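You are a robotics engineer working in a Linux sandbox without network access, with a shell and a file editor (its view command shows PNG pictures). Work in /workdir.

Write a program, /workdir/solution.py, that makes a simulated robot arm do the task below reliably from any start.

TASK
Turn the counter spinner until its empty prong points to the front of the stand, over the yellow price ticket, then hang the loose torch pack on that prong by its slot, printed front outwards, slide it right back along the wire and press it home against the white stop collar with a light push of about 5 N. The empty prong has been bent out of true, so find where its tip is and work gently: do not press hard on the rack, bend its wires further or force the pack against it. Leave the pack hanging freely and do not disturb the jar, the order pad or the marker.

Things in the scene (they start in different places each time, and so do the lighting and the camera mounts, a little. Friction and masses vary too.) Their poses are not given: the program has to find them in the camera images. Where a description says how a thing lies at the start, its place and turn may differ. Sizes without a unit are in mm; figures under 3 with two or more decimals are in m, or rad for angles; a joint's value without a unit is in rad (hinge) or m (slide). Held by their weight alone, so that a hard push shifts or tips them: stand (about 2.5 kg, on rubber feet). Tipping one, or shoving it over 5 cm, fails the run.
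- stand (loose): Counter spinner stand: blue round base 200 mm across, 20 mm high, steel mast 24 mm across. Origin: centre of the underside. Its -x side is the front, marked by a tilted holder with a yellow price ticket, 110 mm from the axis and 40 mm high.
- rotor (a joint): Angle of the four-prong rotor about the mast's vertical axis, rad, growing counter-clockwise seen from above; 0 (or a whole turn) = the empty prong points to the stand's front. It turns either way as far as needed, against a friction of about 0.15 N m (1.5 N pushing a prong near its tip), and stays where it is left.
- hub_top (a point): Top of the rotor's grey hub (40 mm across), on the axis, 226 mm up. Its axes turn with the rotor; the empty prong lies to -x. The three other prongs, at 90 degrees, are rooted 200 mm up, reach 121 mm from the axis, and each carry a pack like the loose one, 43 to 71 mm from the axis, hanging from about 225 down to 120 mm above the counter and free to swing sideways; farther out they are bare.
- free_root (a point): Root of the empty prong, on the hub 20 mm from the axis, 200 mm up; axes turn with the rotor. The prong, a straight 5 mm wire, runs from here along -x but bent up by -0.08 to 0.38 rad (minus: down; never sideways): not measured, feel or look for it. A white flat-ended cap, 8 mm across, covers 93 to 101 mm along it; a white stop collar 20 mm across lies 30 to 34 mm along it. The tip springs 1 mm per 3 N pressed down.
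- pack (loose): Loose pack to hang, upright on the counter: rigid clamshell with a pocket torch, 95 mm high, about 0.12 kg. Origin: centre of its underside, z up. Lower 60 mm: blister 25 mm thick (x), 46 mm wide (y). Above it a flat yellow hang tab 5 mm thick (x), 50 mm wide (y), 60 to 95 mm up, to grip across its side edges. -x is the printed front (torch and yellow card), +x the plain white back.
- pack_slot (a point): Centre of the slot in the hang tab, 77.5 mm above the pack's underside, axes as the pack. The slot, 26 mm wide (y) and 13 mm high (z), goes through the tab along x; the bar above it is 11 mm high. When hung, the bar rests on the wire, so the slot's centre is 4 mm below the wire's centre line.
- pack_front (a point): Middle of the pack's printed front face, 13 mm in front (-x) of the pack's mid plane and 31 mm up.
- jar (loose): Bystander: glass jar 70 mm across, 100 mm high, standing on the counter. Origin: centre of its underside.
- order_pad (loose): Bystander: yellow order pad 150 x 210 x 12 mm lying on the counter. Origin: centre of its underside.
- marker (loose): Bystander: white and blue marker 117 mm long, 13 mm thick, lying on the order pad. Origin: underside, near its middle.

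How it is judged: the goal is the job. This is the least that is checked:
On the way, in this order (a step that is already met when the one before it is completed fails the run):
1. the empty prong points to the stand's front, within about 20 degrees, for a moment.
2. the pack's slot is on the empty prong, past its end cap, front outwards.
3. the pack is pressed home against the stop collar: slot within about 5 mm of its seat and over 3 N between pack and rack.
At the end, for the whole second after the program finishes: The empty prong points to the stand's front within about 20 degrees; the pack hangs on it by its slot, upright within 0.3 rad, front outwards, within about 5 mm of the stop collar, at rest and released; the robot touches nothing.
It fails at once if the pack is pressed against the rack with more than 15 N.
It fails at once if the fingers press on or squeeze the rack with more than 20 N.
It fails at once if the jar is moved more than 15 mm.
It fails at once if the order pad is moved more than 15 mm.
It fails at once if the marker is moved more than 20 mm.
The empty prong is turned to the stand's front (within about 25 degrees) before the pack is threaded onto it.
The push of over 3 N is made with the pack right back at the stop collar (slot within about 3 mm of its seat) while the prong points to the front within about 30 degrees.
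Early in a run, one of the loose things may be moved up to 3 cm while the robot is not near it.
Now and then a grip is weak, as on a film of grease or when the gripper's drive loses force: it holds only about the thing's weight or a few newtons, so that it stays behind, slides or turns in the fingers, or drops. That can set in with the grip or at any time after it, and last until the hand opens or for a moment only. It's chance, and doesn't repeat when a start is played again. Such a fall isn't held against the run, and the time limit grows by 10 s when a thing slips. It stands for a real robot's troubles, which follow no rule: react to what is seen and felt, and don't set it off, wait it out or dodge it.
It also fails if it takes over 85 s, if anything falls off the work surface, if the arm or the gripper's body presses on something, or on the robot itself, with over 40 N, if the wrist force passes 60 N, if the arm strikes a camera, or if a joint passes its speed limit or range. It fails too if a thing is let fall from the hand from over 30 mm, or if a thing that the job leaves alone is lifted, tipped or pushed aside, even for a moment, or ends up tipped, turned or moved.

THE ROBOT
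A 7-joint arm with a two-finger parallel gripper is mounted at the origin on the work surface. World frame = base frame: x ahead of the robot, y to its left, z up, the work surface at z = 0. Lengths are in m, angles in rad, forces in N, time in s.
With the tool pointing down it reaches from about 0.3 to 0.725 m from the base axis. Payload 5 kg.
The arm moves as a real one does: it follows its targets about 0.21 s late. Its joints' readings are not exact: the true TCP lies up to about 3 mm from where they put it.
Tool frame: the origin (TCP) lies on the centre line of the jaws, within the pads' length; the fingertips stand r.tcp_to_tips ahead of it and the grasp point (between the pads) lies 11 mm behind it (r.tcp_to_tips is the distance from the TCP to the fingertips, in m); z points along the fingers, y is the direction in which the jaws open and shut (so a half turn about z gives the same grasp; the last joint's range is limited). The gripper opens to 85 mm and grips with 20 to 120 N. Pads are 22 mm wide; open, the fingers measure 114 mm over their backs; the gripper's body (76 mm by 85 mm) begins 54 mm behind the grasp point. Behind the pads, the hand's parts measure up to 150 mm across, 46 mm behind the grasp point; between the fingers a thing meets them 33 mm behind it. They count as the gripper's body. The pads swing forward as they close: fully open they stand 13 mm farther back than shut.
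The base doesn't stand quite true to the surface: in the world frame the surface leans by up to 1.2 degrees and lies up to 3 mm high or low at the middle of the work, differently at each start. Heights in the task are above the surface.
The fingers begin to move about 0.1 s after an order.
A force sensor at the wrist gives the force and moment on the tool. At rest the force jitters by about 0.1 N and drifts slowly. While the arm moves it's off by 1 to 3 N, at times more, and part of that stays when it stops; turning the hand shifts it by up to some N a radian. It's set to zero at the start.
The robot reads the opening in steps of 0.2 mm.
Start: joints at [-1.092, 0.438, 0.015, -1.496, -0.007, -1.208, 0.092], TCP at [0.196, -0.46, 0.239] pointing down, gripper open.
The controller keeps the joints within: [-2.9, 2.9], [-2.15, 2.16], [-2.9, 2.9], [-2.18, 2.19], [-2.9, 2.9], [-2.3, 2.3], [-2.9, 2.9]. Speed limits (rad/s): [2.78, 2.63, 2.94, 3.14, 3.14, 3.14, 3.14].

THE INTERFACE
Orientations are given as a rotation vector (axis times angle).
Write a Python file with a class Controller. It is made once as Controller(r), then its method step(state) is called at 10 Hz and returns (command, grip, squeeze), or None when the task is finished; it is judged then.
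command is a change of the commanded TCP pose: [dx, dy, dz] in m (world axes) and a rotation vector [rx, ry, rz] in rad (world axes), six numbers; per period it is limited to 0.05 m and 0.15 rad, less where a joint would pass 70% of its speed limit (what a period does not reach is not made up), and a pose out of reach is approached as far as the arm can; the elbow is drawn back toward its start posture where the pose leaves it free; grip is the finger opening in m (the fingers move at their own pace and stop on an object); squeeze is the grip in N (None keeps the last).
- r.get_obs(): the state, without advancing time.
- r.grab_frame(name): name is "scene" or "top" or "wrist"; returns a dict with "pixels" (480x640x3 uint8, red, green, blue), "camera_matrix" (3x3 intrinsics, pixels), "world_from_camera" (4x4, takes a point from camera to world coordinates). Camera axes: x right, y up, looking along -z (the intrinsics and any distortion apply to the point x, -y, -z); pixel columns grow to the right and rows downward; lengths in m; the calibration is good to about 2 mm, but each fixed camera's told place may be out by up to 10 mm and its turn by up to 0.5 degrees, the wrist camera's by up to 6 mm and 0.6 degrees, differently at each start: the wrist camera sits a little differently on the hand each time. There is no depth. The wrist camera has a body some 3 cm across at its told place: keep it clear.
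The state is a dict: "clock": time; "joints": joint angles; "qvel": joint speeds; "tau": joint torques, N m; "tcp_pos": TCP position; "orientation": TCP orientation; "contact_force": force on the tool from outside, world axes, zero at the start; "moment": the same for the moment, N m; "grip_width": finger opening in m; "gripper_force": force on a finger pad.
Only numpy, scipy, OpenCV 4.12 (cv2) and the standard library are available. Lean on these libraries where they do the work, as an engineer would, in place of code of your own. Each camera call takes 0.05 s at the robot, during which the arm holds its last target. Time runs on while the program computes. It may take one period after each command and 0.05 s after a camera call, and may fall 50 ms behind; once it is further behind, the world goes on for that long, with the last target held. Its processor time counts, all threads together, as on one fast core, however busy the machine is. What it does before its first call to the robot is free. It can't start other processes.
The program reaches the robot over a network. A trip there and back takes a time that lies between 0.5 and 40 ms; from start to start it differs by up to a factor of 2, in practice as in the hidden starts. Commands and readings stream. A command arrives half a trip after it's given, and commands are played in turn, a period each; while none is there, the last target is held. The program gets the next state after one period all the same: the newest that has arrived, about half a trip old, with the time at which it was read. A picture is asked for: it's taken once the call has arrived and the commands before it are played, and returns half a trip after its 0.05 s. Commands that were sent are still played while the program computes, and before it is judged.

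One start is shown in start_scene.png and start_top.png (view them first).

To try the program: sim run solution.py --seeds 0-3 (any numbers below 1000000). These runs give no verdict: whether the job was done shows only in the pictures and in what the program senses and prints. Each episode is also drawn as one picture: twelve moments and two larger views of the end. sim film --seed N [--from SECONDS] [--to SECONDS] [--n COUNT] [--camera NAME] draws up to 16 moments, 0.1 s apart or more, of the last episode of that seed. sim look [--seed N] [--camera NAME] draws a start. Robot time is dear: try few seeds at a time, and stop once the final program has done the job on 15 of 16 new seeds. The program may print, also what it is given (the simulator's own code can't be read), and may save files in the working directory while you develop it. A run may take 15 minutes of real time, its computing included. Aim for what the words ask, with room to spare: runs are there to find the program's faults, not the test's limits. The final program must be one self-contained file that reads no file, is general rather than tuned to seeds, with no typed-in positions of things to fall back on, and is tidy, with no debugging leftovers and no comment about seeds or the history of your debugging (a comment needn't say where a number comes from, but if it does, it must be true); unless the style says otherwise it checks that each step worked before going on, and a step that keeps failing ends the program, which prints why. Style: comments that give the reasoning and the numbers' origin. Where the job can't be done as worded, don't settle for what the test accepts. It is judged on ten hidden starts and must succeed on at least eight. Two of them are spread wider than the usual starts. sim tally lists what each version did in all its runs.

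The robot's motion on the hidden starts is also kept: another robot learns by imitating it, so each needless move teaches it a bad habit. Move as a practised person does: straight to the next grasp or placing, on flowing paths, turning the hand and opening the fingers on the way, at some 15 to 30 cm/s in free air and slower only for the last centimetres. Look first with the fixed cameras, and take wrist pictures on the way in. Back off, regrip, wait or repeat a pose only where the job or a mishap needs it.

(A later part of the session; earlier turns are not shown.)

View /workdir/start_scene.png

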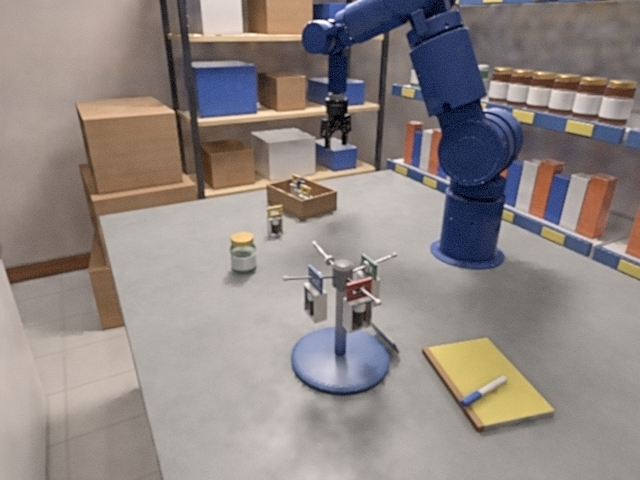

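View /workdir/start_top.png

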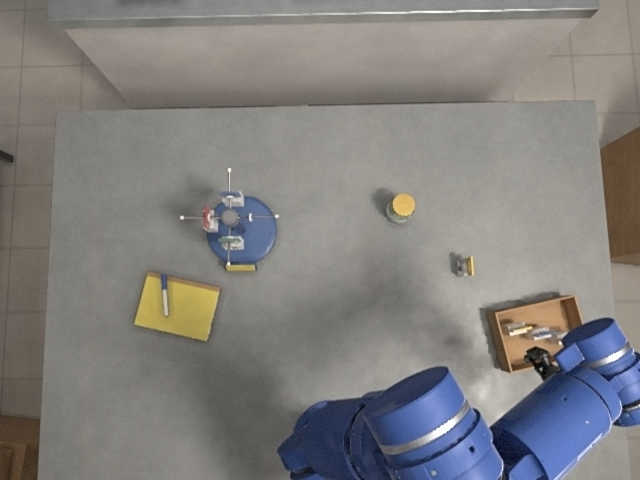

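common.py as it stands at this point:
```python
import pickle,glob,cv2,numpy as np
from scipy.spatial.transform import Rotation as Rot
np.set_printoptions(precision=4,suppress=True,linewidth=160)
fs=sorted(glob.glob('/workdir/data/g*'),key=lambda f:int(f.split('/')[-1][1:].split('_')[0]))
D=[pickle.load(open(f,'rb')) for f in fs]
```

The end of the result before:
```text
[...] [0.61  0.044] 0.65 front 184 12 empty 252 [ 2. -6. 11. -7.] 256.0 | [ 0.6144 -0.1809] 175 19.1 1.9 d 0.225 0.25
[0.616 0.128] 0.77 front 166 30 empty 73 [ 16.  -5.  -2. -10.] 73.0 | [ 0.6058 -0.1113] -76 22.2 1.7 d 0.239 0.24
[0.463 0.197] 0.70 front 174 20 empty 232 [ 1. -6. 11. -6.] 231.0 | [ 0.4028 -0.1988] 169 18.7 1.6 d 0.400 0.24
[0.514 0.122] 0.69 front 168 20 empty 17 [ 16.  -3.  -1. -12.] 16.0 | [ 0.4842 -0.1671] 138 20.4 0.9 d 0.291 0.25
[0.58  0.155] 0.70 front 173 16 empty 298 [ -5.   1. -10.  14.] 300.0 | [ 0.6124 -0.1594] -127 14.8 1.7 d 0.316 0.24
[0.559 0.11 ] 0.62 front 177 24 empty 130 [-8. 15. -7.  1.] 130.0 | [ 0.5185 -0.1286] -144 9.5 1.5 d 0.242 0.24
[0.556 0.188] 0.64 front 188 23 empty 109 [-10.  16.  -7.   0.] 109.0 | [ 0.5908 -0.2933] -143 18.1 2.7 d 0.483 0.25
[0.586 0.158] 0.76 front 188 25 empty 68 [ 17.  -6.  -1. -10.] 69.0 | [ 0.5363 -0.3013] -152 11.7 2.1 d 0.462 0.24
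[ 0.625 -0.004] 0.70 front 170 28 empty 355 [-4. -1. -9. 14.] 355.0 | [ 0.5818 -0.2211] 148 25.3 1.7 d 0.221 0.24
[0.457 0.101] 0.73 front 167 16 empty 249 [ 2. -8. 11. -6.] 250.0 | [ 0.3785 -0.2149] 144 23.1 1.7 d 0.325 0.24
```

```bash
cd /workdir; cat coarse.py | sed '/^if __name__/,$d' > ex1.py; cat >> ex1.py <<'E'
import pickle,os
from scipy.spatial.transform import Rotation as Rot
def down(yaw): return Rot.from_euler('z',yaw)*Rot.from_euler('x',np.pi)
class Controller:
    def __init__(s,r):
        s.r=r; s.log=[]; s.fr=[]; s.g=s.run(); s.grip=.085
    def step(s,st):
        s.st=st
        c=next(s.g,None)
        if c is None:
            pickle.dump((s.log,s.fr,s.info),open('/workdir/data/e1_%.3f.pkl'%s.info[0][0][0],'wb')); return None
        s.log.append((st,s.p.copy(),s.yaw))
        return c,s.grip,20
    def go(s,p,yaw,v=.25,every=3):
        p0,y0=s.p.copy(),s.yaw; p=np.array(p)
        n=int(max(np.linalg.norm(p-p0)/v,abs(yaw-y0)/.9,.3)*13)
        for i in range(1,n+1):
            u=i/n;u=u*u*(3-2*u)
            q=p0+u*(p-p0); y=y0+u*(yaw-y0); c=np.r_[q-s.p,0,0,y-s.yaw]; s.p=q;s.yaw=y
            if every and i%every==0: s.snap()
            yield c
    def snap(s): s.fr.append((s.r.grab_frame('wrist'),s.r.get_obs(),len(s.log)))
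    def wait(s,n):
        for i in range(n): yield np.zeros(6)
    def run(s):
        top=s.r.grab_frame('top'); v=View(top); S=find_stand(v); P=find_pack(v,S[0]); s.info=(S,P,top)
        s.p=np.array(s.st['tcp_pos']); R=Rot.from_rotvec(s.st['orientation']).as_matrix(); s.yaw=np.arctan2(R[1,0],R[0,0])
        yield from s.go([S[0][0]-.06,S[0][1]-.03,.33],0)
        yield from s.wait(5); s.snap(); s.grip=0
        yield from s.go([S[0][0]-.09,S[0][1]-.05,.28],0)
        yield from s.wait(5); s.snap(); s.grip=.068
        az=np.arctan2(P[0][1],P[0][0]); y=(P[1]-az+np.pi/2)%np.pi-np.pi/2+az
        yield from s.go([*P[0],.28],y)
        yield from s.go([*P[0],.13],y,.15,2)
        yield from s.wait(5); s.snap()
        if S[0][0]>.65:
            yield from s.go([*P[0],.2],az+3.3,every=0)
            yield from s.wait(8)
            print(s.st['joints'],s.st['tcp_pos']-s.p,(Rot.from_rotvec(s.st['orientation'])*down(s.yaw).inv()).as_rotvec())
E
time sim run ex1.py --seeds 1,2,7; ls data pics
```

```text
seed 1: ran (16.74 s, 0.36 s of it while the program computed)
  peaks (forces smoothed over 0.04 s; joint_speed as a share of its limit): {'wrist_N': 1.41, 'joint_speed': 0.31}
  printed:
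    [-0.97522199  0.53036288  0.78092146 -1.53847452 -0.38671507 -1.2331414
     -2.89100444] [ 0.00016032 -0.00029907  0.00030381] [ 2.31198955e-04 -8.94632270e-05 -2.64430291e-04]
seed 2: ran (10.1 s, 0.43 s of it while the program computed)
  peaks (forces smoothed over 0.04 s; joint_speed as a share of its limit): {'wrist_N': 1.68, 'joint_speed': 0.44}
seed 7: ran (11.39 s, 0.23 s of it while the program computed)
  peaks (forces smoothed over 0.04 s; joint_speed as a share of its limit): {'wrist_N': 1.62, 'joint_speed': 0.39}
seed 1 drawn, picture: /workdir/pics/film_15_1.png
seed 2 drawn, picture: /workdir/pics/film_15_2.png
seed 7 drawn, picture: /workdir/pics/film_15_7.png
3 run
data:
e1_0.475.pkl
e1_0.580.pkl
e1_0.670.pkl
g0_952.pkl
g10_2117.pkl
g11_2120.pkl
g1_954.pkl
g2_953.pkl
g3_950.pkl
g4_1534.pkl
g5_1531.pkl
g6_1540.pkl
g7_1537.pkl
g8_2111.pkl
g9_2114.pkl

pics:
film_15_1.png
film_15_2.png
film_15_7.png
look_1.png
look_2.png
m_scene0.png
m_scene1.png
m_top0.png
m_top1.png
z1.png
z2.png

real	0m35.399s
user	0m0.036s
sys	0m0.015s
```

```bash
cd /workdir; cat > v1.py <<'E'
from common import *
for k,f in enumerate(sorted(glob.glob('data/e1*'))):
    log,fr,info=pickle.load(open(f,'rb'))
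    print(f,len(fr))
    ims=[cv2.putText(cv2.resize(x[0]['pixels'][...,::-1],None,fx=.5,fy=.5,interpolation=cv2.INTER_AREA),str(i),(5,20),0,.7,(0,0,255),2) for i,x in enumerate(fr)]
    while len(ims)%6: ims.append(ims[0]*0)
    cv2.imwrite(f'pics/w{k}.png',np.vstack([np.hstack(ims[i:i+6]) for i in range(0,len(ims),6)]))
    if k==0:
        for st,p,y in log[:60]: print('%.3f'%st['clock'],p,st['tcp_pos'],st['contact_force'].round(2),st['grip_width'])
        for x in fr[:8]:
            o=x[1];R=Rot.from_rotvec(o['orientation']).as_matrix();print(o['clock'],R.T@(x[0]['world_from_camera'][:3,3]-o['tcp_pos']))
E
python3 v1.py
```

View /workdir/pics/w0.png

View /workdir/pics/w2.png

```text
data/e1_0.475.pkl 22
0.000 [ 0.1973 -0.4575  0.2392] [ 0.1964 -0.4594  0.2388] [0. 0. 0.] 0.08547
0.592 [ 0.2001 -0.452   0.2403] [ 0.1963 -0.4594  0.2388] [ 0.02 -0.07 -0.04] 0.08547
0.692 [ 0.2044 -0.4431  0.2421] [ 0.1964 -0.4594  0.2388] [ 0.06  0.05 -0.04] 0.084975
0.858 [ 0.2103 -0.4312  0.2446] [ 0.1973 -0.4552  0.2387] [ 0.17 -0.35 -0.16] 0.084975
0.958 [ 0.2175 -0.4165  0.2476] [ 0.1992 -0.4495  0.24  ] [-0.27 -0.4   0.5 ] 0.084975
1.058 [ 0.2259 -0.3995  0.2511] [ 0.203  -0.4416  0.2423] [-0.44 -0.88  0.24] 0.084975
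1.225 [ 0.2354 -0.3803  0.2551] [ 0.2141 -0.4232  0.2472] [-0.32 -0.39  0.3 ] 0.084975
1.325 [ 0.2457 -0.3593  0.2594] [ 0.2201 -0.4131  0.2496] [-0.33 -1.09 -0.4 ] 0.084975
1.425 [ 0.2568 -0.3368  0.264 ] [ 0.2266 -0.3985  0.2516] [-0.06 -1.14 -1.02] 0.084975
1.583 [ 0.2685 -0.3131  0.2689] [ 0.2406 -0.3713  0.2576] [ 0.04  0.9  -0.04] 0.084975
1.683 [ 0.2807 -0.2885  0.2739] [ 0.249  -0.3566  0.2614] [-0.11 -0.66 -0.38] 0.084975
1.783 [ 0.2931 -0.2632  0.2791] [ 0.2589 -0.3384  0.2648] [-0.2  -0.2  -0.68] 0.084975
1.950 [ 0.3057 -0.2377  0.2844] [ 0.278  -0.3044  0.2723] [-0.67  0.54 -0.02] 0.084975
2.050 [ 0.3183 -0.2122  0.2896] [ 0.2865 -0.287   0.2762] [-0.01 -0.92  0.12] 0.084975
2.150 [ 0.3307 -0.187   0.2948] [ 0.2964 -0.266   0.28  ] [-0.4  -0.47 -0.31] 0.084975
2.317 [ 0.3429 -0.1623  0.2999] [ 0.3156 -0.2285  0.288 ] [ 0.65  0.59 -0.14] 0.084975
2.417 [ 0.3545 -0.1386  0.3048] [ 0.3241 -0.2105  0.2919] [-0.95  0.16  0.09] 0.084975
2.517 [ 0.3656 -0.1161  0.3094] [ 0.3339 -0.1898  0.2958] [-0.03 -0.45  0.43] 0.084975
2.675 [ 0.376  -0.0951  0.3137] [ 0.3489 -0.154   0.3009] [-0.1   0.75 -0.27] 0.084975
2.775 [ 0.3854 -0.0759  0.3177] [ 0.3558 -0.1361  0.3036] [-0.2   0.73 -0.88] 0.084975
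2.875 [ 0.3939 -0.0589  0.3212] [ 0.3651 -0.1177  0.3077] [-0.48  0.19 -0.35] 0.084975
3.042 [ 0.4011 -0.0443  0.3242] [ 0.3803 -0.087   0.3157] [0.71 0.26 0.23] 0.084975
3.142 [ 0.4069 -0.0323  0.3266] [ 0.3861 -0.0743  0.3203] [-0.19 -0.33  0.26] 0.084975
3.242 [ 0.4113 -0.0235  0.3285] [ 0.3936 -0.0614  0.3236] [ 0.31 -0.65 -0.17] 0.084975
3.408 [ 0.4141 -0.0179  0.3296] [ 0.4038 -0.04    0.3261] [0.03 0.81 0.31] 0.084975
3.508 [ 0.415 -0.016  0.33 ] [ 0.4072 -0.0322  0.327 ] [0.27 0.31 0.19] 0.084975
3.608 [ 0.415 -0.016  0.33 ] [ 0.4107 -0.0254  0.3285] [-0.12 -0.06  0.13] 0.084975
3.708 [ 0.415 -0.016  0.33 ] [ 0.4139 -0.0184  0.3297] [0.08 0.19 0.17] 0.084975
3.808 [ 0.415 -0.016  0.33 ] [ 0.4154 -0.0144  0.3301] [0.03 0.94 0.25] 0.084975
3.908 [ 0.415 -0.016  0.33 ] [ 0.4152 -0.0153  0.3302] [-0.04  0.47  0.31] 0.084975
4.008 [ 0.415 -0.016  0.33 ] [ 0.4149 -0.0169  0.3305] [ 0.23  0.14 -0.05] 0.084975
4.108 [ 0.4072 -0.0212  0.317 ] [ 0.415  -0.0172  0.3306] [0.13 0.11 0.11] 0.084975
4.267 [ 0.3928 -0.0308  0.293 ] [ 0.4149 -0.0172  0.3305] [ 0.05  0.34 -0.31] 0.084975
4.367 [ 0.385 -0.036  0.28 ] [ 0.4139 -0.0191  0.328 ] [0.19 0.22 1.73] 0.07392
4.533 [ 0.385 -0.036  0.28 ] [ 0.3991 -0.0283  0.3026] [-1.39 -0.02 -0.37] 0.04983
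4.633 [ 0.385 -0.036  0.28 ] [ 0.3921 -0.0332  0.2912] [-0.1  -0.03  0.13] 0.03432
4.733 [ 0.385 -0.036  0.28 ] [ 0.3875 -0.0357  0.2841] [ 0.18 -0.06 -0.11] 0.018315
4.833 [ 0.385 -0.036  0.28 ] [ 0.3861 -0.0364  0.2818] [ 0.09  0.24 -0.14] 0.00297
4.933 [ 0.385 -0.036  0.28 ] [ 0.3861 -0.0362  0.2815] [0.01 0.13 0.06] 0.0
5.033 [ 0.3865 -0.0402  0.28  ] [ 0.3859 -0.0361  0.2815] [-0.07  0.32 -0.19] 0.0
5.200 [ 0.3906 -0.0518  0.28  ] [ 0.385  -0.0364  0.2815] [ 0.04  0.28 -0.15] 0.0
5.300 [ 0.3967 -0.0693  0.28  ] [ 0.3843 -0.0376  0.2816] [-0.11  0.41  0.15] 0.012045
5.458 [ 0.4045 -0.0913  0.28  ] [ 0.3871 -0.044   0.2814] [-0.39  0.29 -0.12] 0.035805
5.558 [ 0.4133 -0.1162  0.28  ] [ 0.3916 -0.0525  0.2815] [-1.15  1.52  0.27] 0.050655
5.658 [ 0.4226 -0.1426  0.28  ] [ 0.3991 -0.067   0.2819] [-0.62  0.72 -0.69] 0.06534
5.825 [ 0.4319 -0.169   0.28  ] [ 0.4112 -0.099   0.2815] [ 0.14  0.04 -0.13] 0.06798
5.925 [ 0.4407 -0.1939  0.28  ] [ 0.4167 -0.1161  0.2812] [-0.7  -0.09  0.1 ] 0.06798
6.025 [ 0.4484 -0.2159  0.28  ] [ 0.4242 -0.1384  0.2822] [-0.19  1.35  0.61] 0.06798
6.192 [ 0.4546 -0.2334  0.28  ] [ 0.4364 -0.1783  0.2818] [-0.09 -0.45 -0.01] 0.06798
6.292 [ 0.4587 -0.245   0.28  ] [ 0.4416 -0.1948  0.2811] [ 0.01  0.25 -0.24] 0.06798
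6.392 [ 0.4602 -0.2492  0.28  ] [ 0.4483 -0.212   0.282 ] [-0.35  0.46 -0.78] 0.06798
6.550 [ 0.4602 -0.2492  0.2775] [ 0.4565 -0.2349  0.2813] [ 0.55 -0.38 -0.29] 0.06798
6.650 [ 0.4602 -0.2492  0.2704] [ 0.4584 -0.2424  0.2805] [-0.33 -0.3  -0.53] 0.06798
6.817 [ 0.4602 -0.2492  0.2597] [ 0.4598 -0.2474  0.2796] [0.46 0.26 0.52] 0.06798
6.917 [ 0.4602 -0.2492  0.2461] [ 0.4598 -0.2476  0.2774] [-0.35  0.22  0.37] 0.06798
7.083 [ 0.4602 -0.2492  0.2305] [ 0.4624 -0.2481  0.2671] [-0.36  0.36  0.33] 0.06798
7.183 [ 0.4602 -0.2492  0.2136] [ 0.4622 -0.2484  0.2577] [-0.06  0.33  0.52] 0.06798
7.342 [ 0.4602 -0.2492  0.1964] [ 0.4593 -0.251   0.2395] [-1.23  0.42 -0.18] 0.06798
7.442 [ 0.4602 -0.2492  0.1795] [ 0.4599 -0.2514  0.2283] [-0.26 -0.24  0.48] 0.06798
7.608 [ 0.4602 -0.2492  0.1639] [ 0.4595 -0.2507  0.206 ] [-0.22  0.13  0.47] 0.06798
0.7583 [ 0.0781 -0.0116 -0.1355]
1.125 [ 0.0823 -0.0047 -0.1336]
1.4833 [ 0.083  -0.0017 -0.1338]
1.85 [ 0.0823  0.0042 -0.1325]
2.2167 [ 0.0803  0.0063 -0.1325]
2.575 [ 0.0778  0.0032 -0.1336]
2.9417 [ 0.0751  0.0029 -0.1323]
3.3083 [ 0.0745 -0.002  -0.1343]
data/e1_0.580.pkl 26
data/e1_0.670.pkl 29
```

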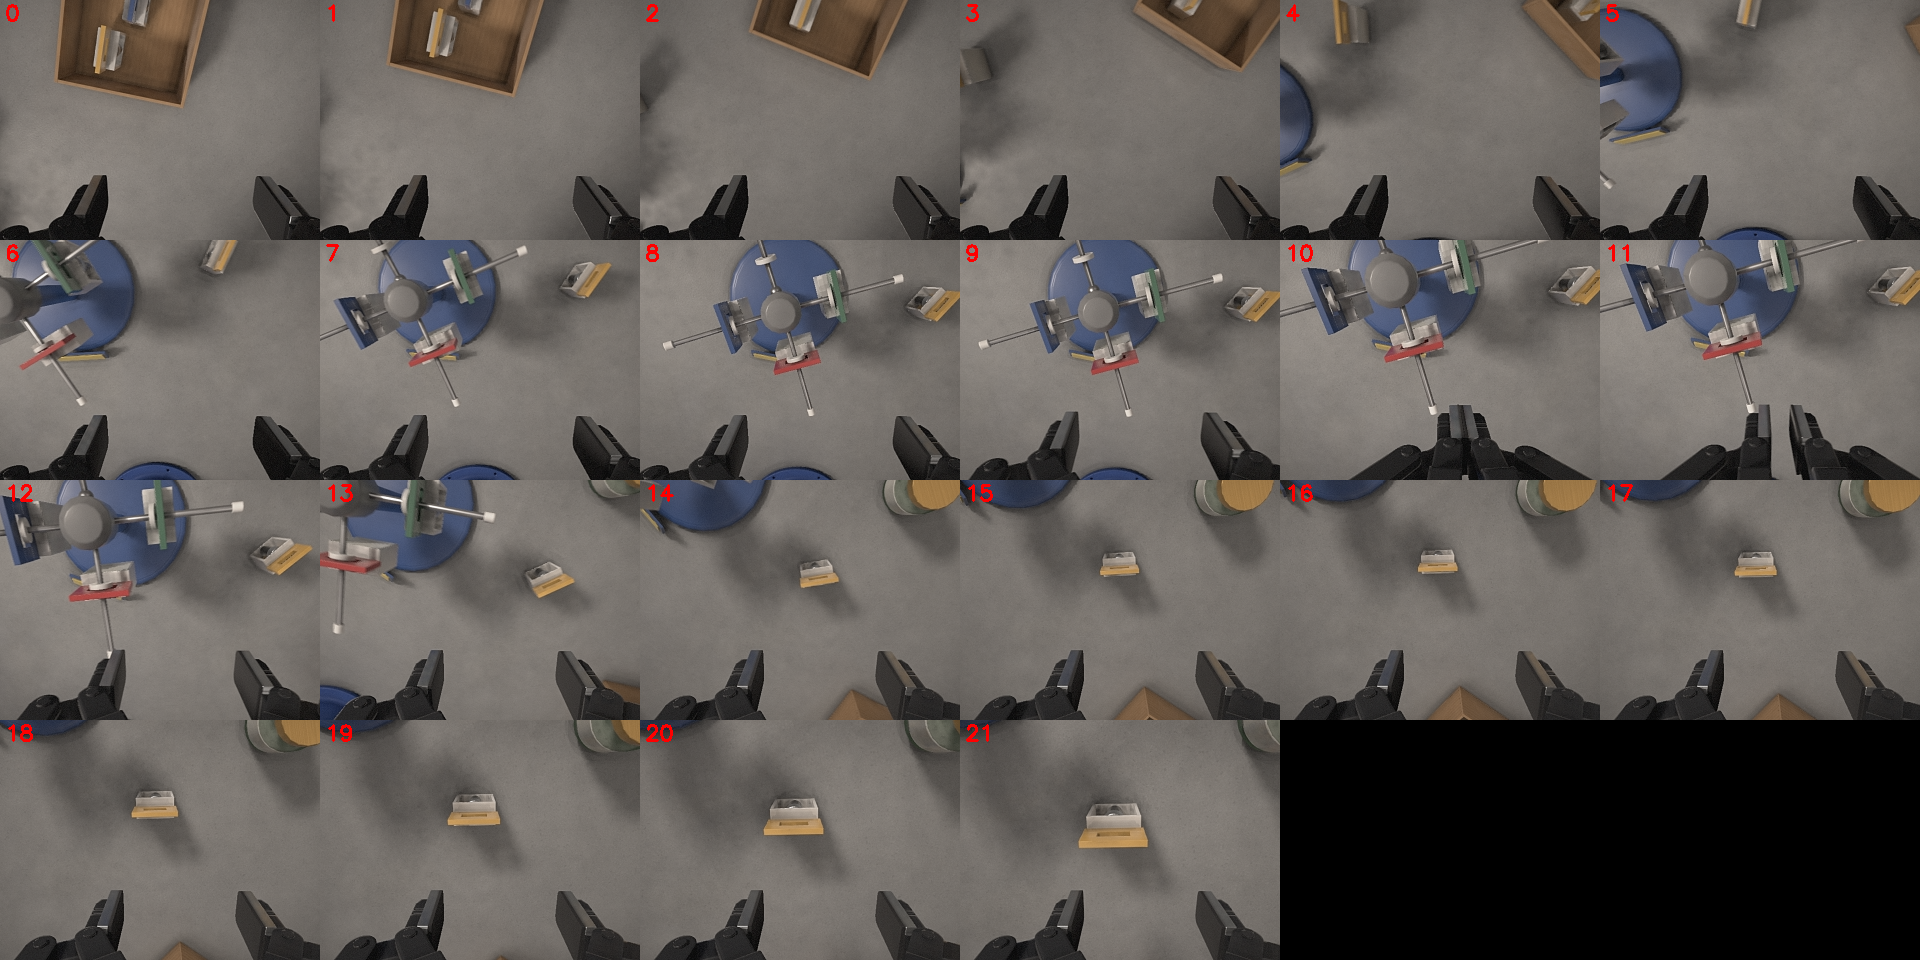

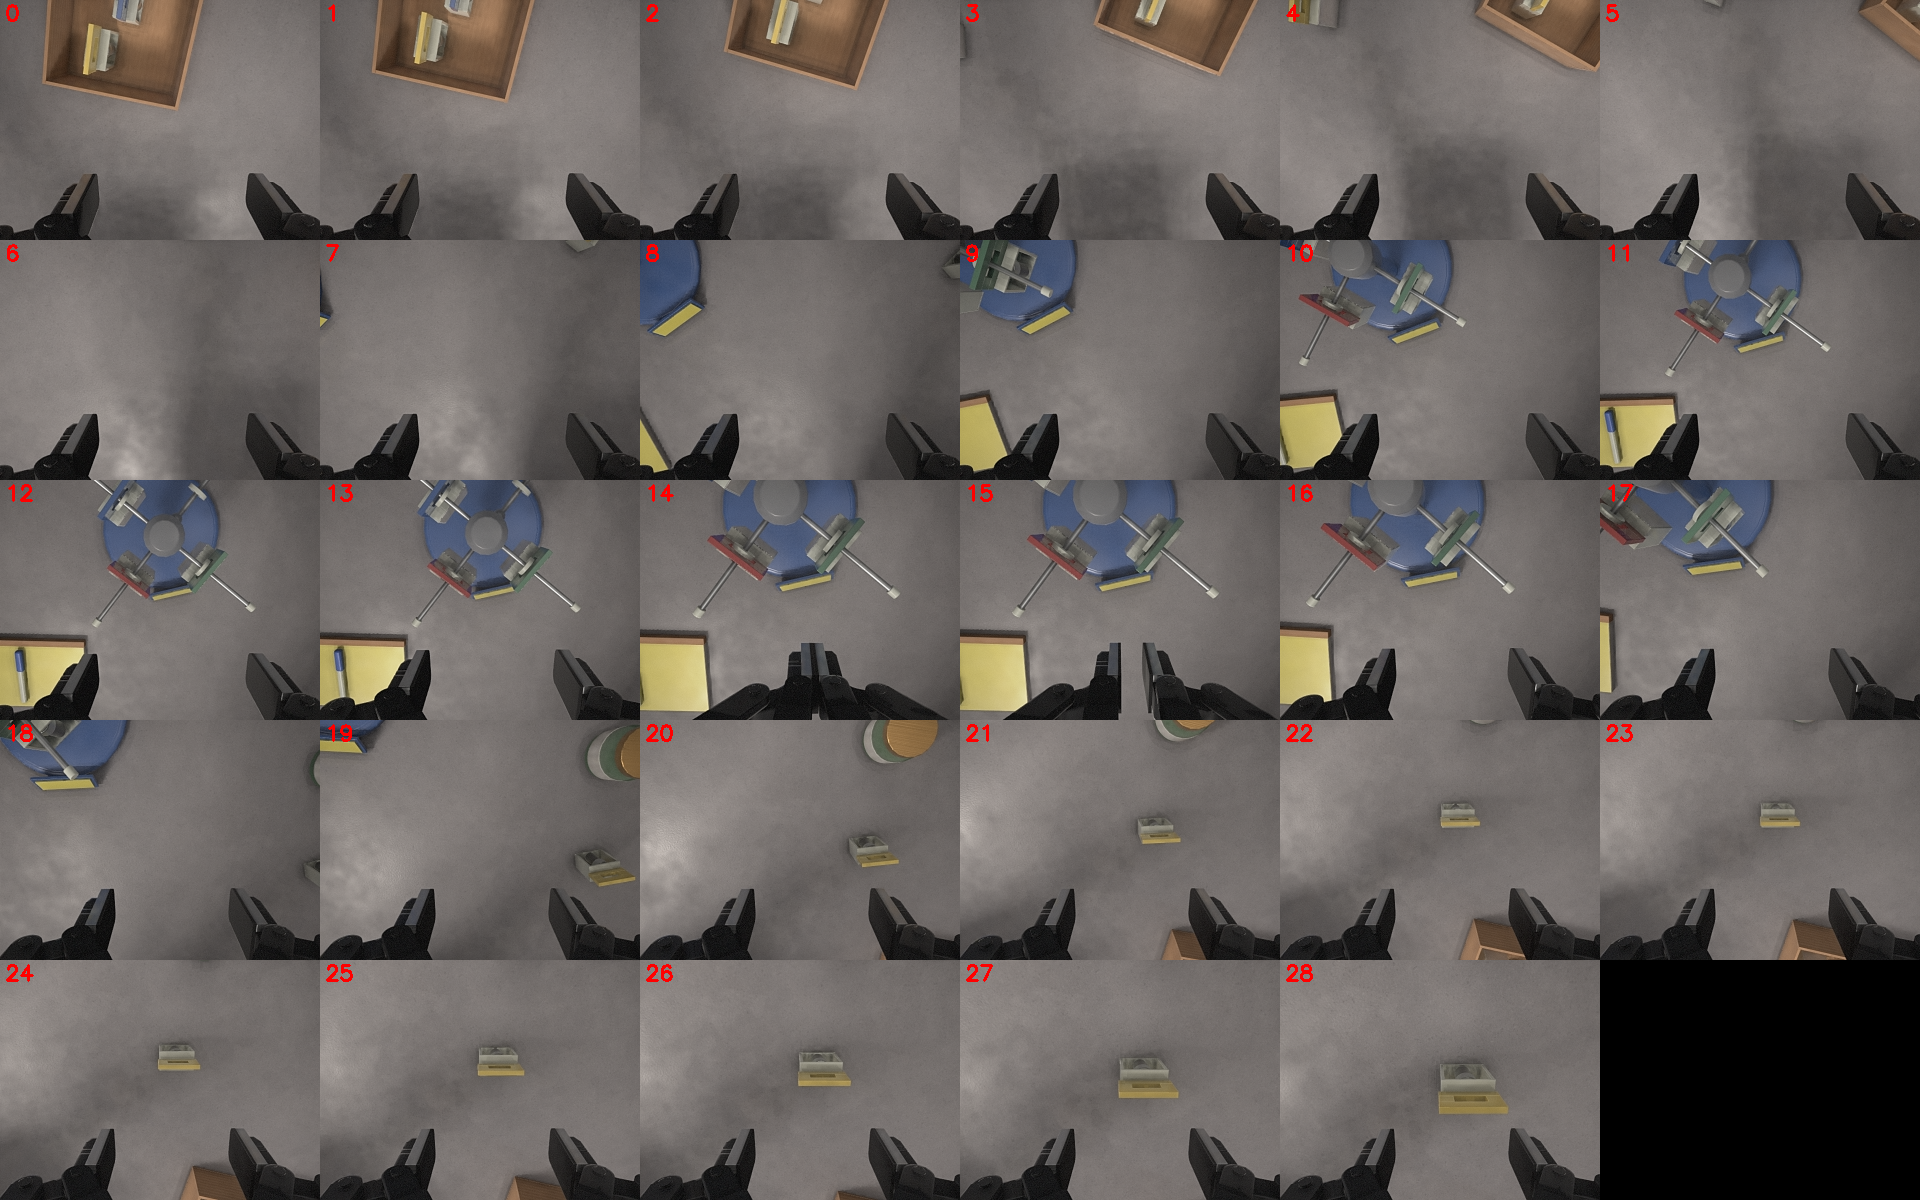

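```bash
cd /workdir; cat > v2.py <<'E'
from common import *
E=[pickle.load(open(f,'rb')) for f in sorted(glob.glob('data/e1*'))]
g=lambda k,i:E[k][1][i][0]['pixels'][...,::-1]
c=lambda k,i:cv2.resize(g(k,i)[120:300,220:460],(640,480),interpolation=cv2.INTER_CUBIC)
cv2.imwrite('pics/a.png',np.vstack([np.hstack([g(0,9),g(1,10),g(2,14)]),np.hstack([c(0,21),c(1,-1),c(2,-1)]),np.hstack([g(0,6),g(1,8),g(1,15)])]))
E
python3 v2.py
```

View /workdir/pics/a.png

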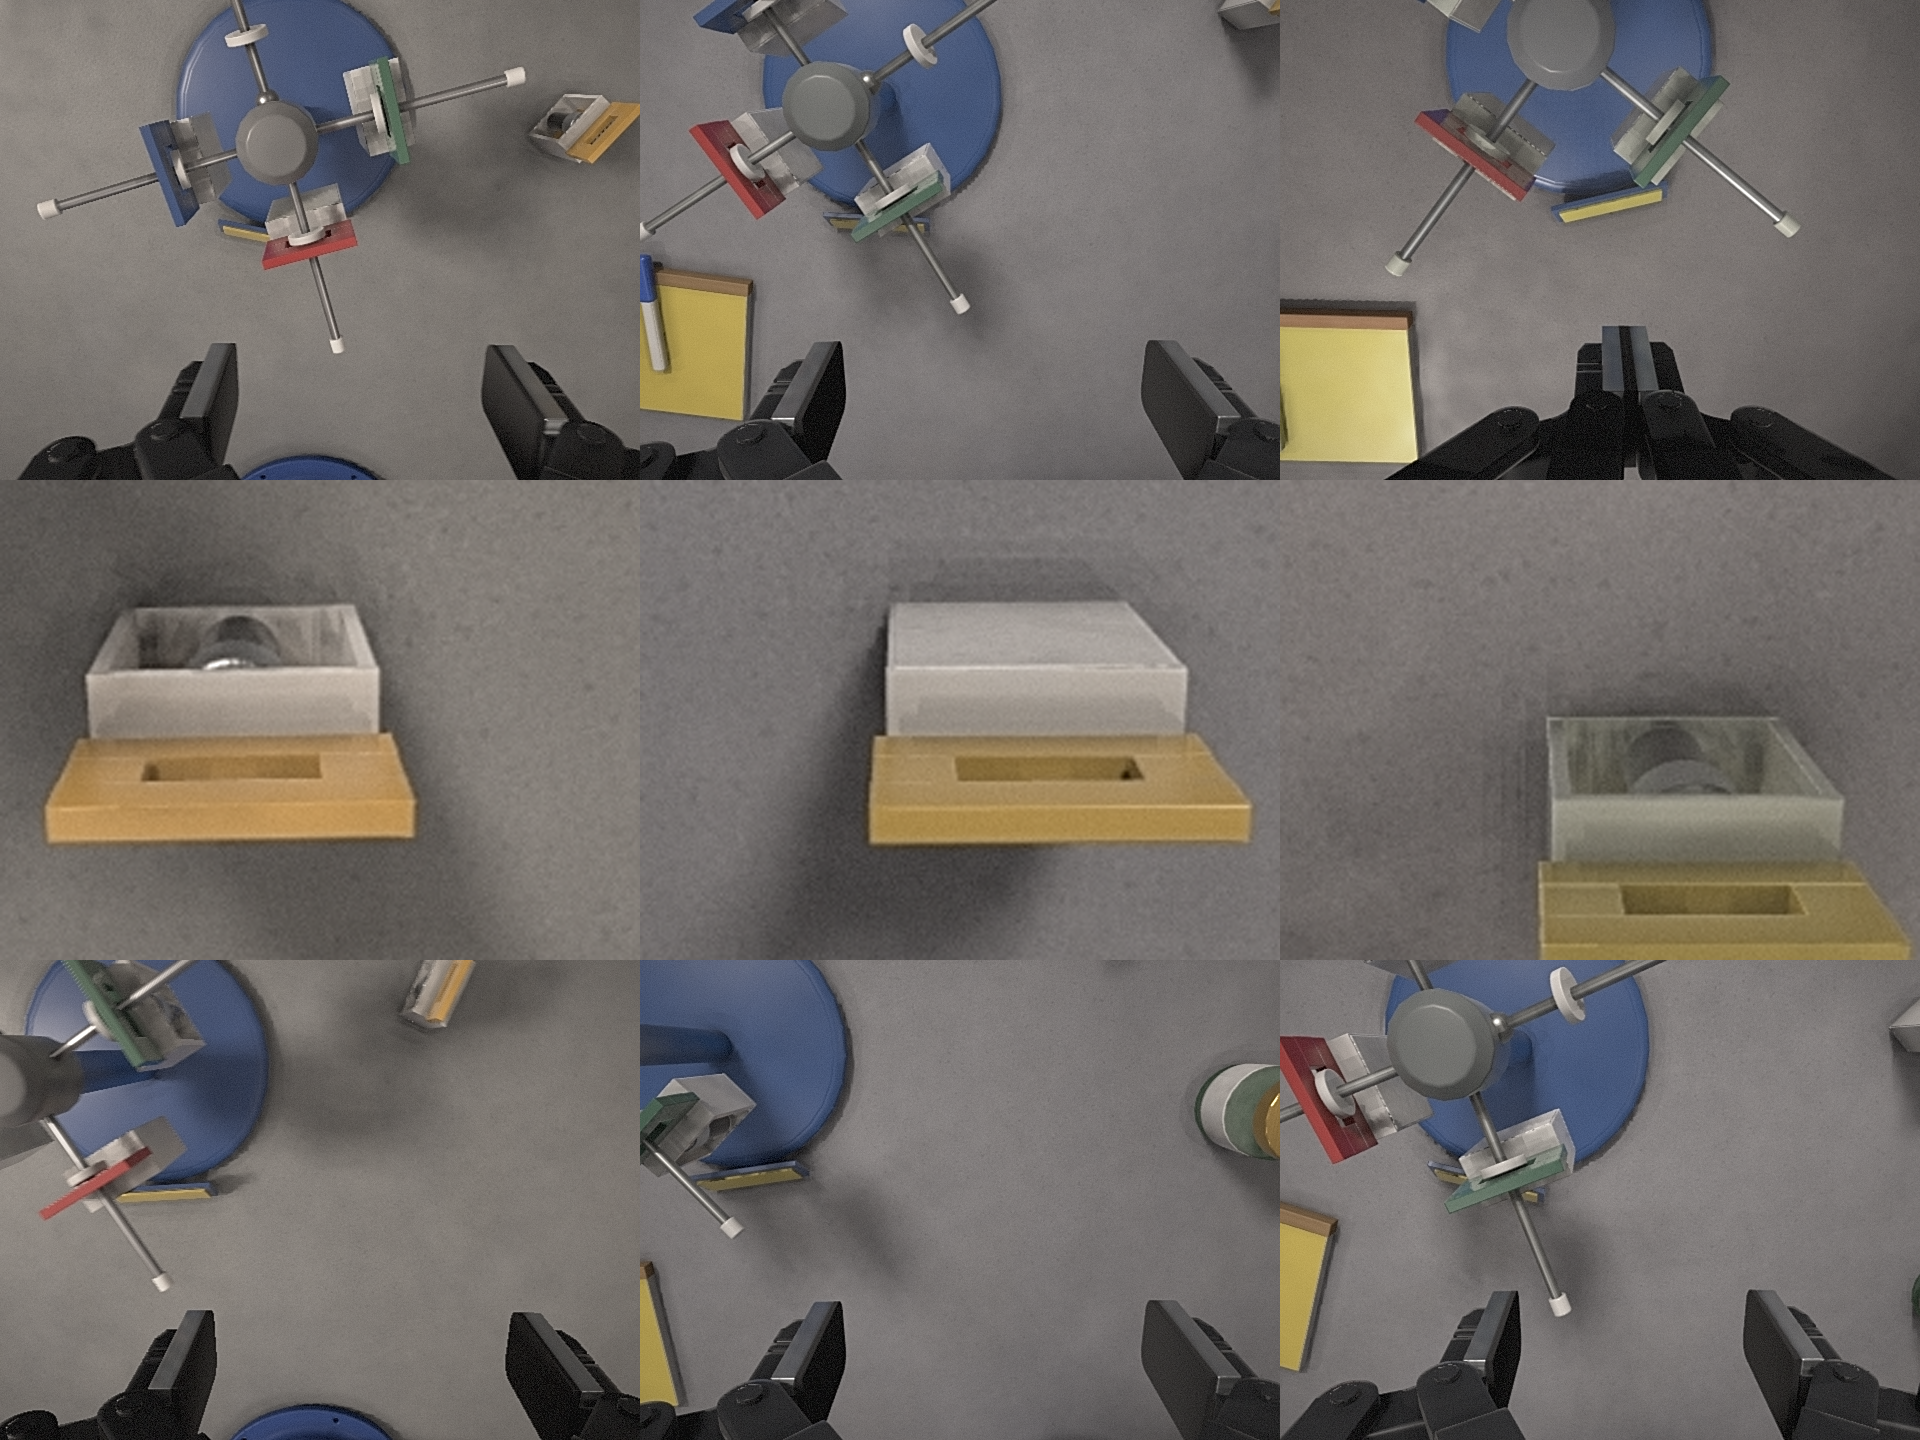

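```bash
cd /workdir; cat > kin.py <<'E'
from common import *
from scipy.optimize import least_squares
E=[pickle.load(open(f,'rb')) for f in sorted(glob.glob('data/e1*'))]
S=[s for e in E for s,_,_ in e[0]][::3]
def fk(q,d,sg):
    R=np.eye(3);p=np.zeros(3)
    for i,ax in enumerate('zyzyzyz'):
        R=R@Rot.from_euler(ax,q[i]*sg[i]).as_matrix()
        if i%2==0:p=p+R[:,2]*d[i//2]
    return p
import itertools
best=[]
for s in itertools.product([1,-1],repeat=4):
    sg=[1,1,s[0],s[1],s[2],s[3],1]
    A=np.array([[fk(x['joints'],np.eye(4)[k],sg) for k in range(4)] for x in S]).transpose(0,2,1).reshape(-1,4)
    b=np.ravel([x['tcp_pos'] for x in S]); d=np.linalg.lstsq(A,b,rcond=None)[0]; best.append((np.std(A@d-b),sg,d))
best.sort(key=lambda x:x[0]);print(best[:2])
d=best[0][2]; m=np.sqrt(d[1]**2+d[2]**2+2*d[1]*d[2]*np.cos(2.18));print(m)
for z in(.08,.19,.22,.26,.33):
    h=z+d[3]-d[0];print(z,np.sqrt(max(m*m-h*h,0)),np.sqrt((d[1]+d[2])**2-h*h))
E
python3 kin.py
cat > v3.py <<'E'
from common import *
cv2.imwrite('pics/a.png',np.vstack([cv2.resize(np.uint8(255*(D[k]['wrist']['pixels'][320:,:,::-1]/255)**.6),None,fx=2.5,fy=2.5,interpolation=cv2.INTER_CUBIC) for k in(0,5,8)]))
E
python3 v3.py
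```

View /workdir/pics/a.png

```text
[(np.float64(0.01753792615263398), [1, 1, 1, -1, -1, -1, 1], array([-0.1629,  0.4261,  0.3608, -0.1399])), (np.float64(0.021290932466774392), [1, 1, 1, -1, 1, 1, 1], array([-0.0883,  0.5131,  0.339 , -0.0281]))]
0.3685055181240571
0.08 0.3538302418697301 0.7801380320035738
0.19 0.30074065955413104 0.7575384169967033
0.22 0.2770693546490378 0.7484563689370621
0.26 0.23607358581822538 0.734268511402942
0.33 0.10590812779525634 0.7033036616212899
```

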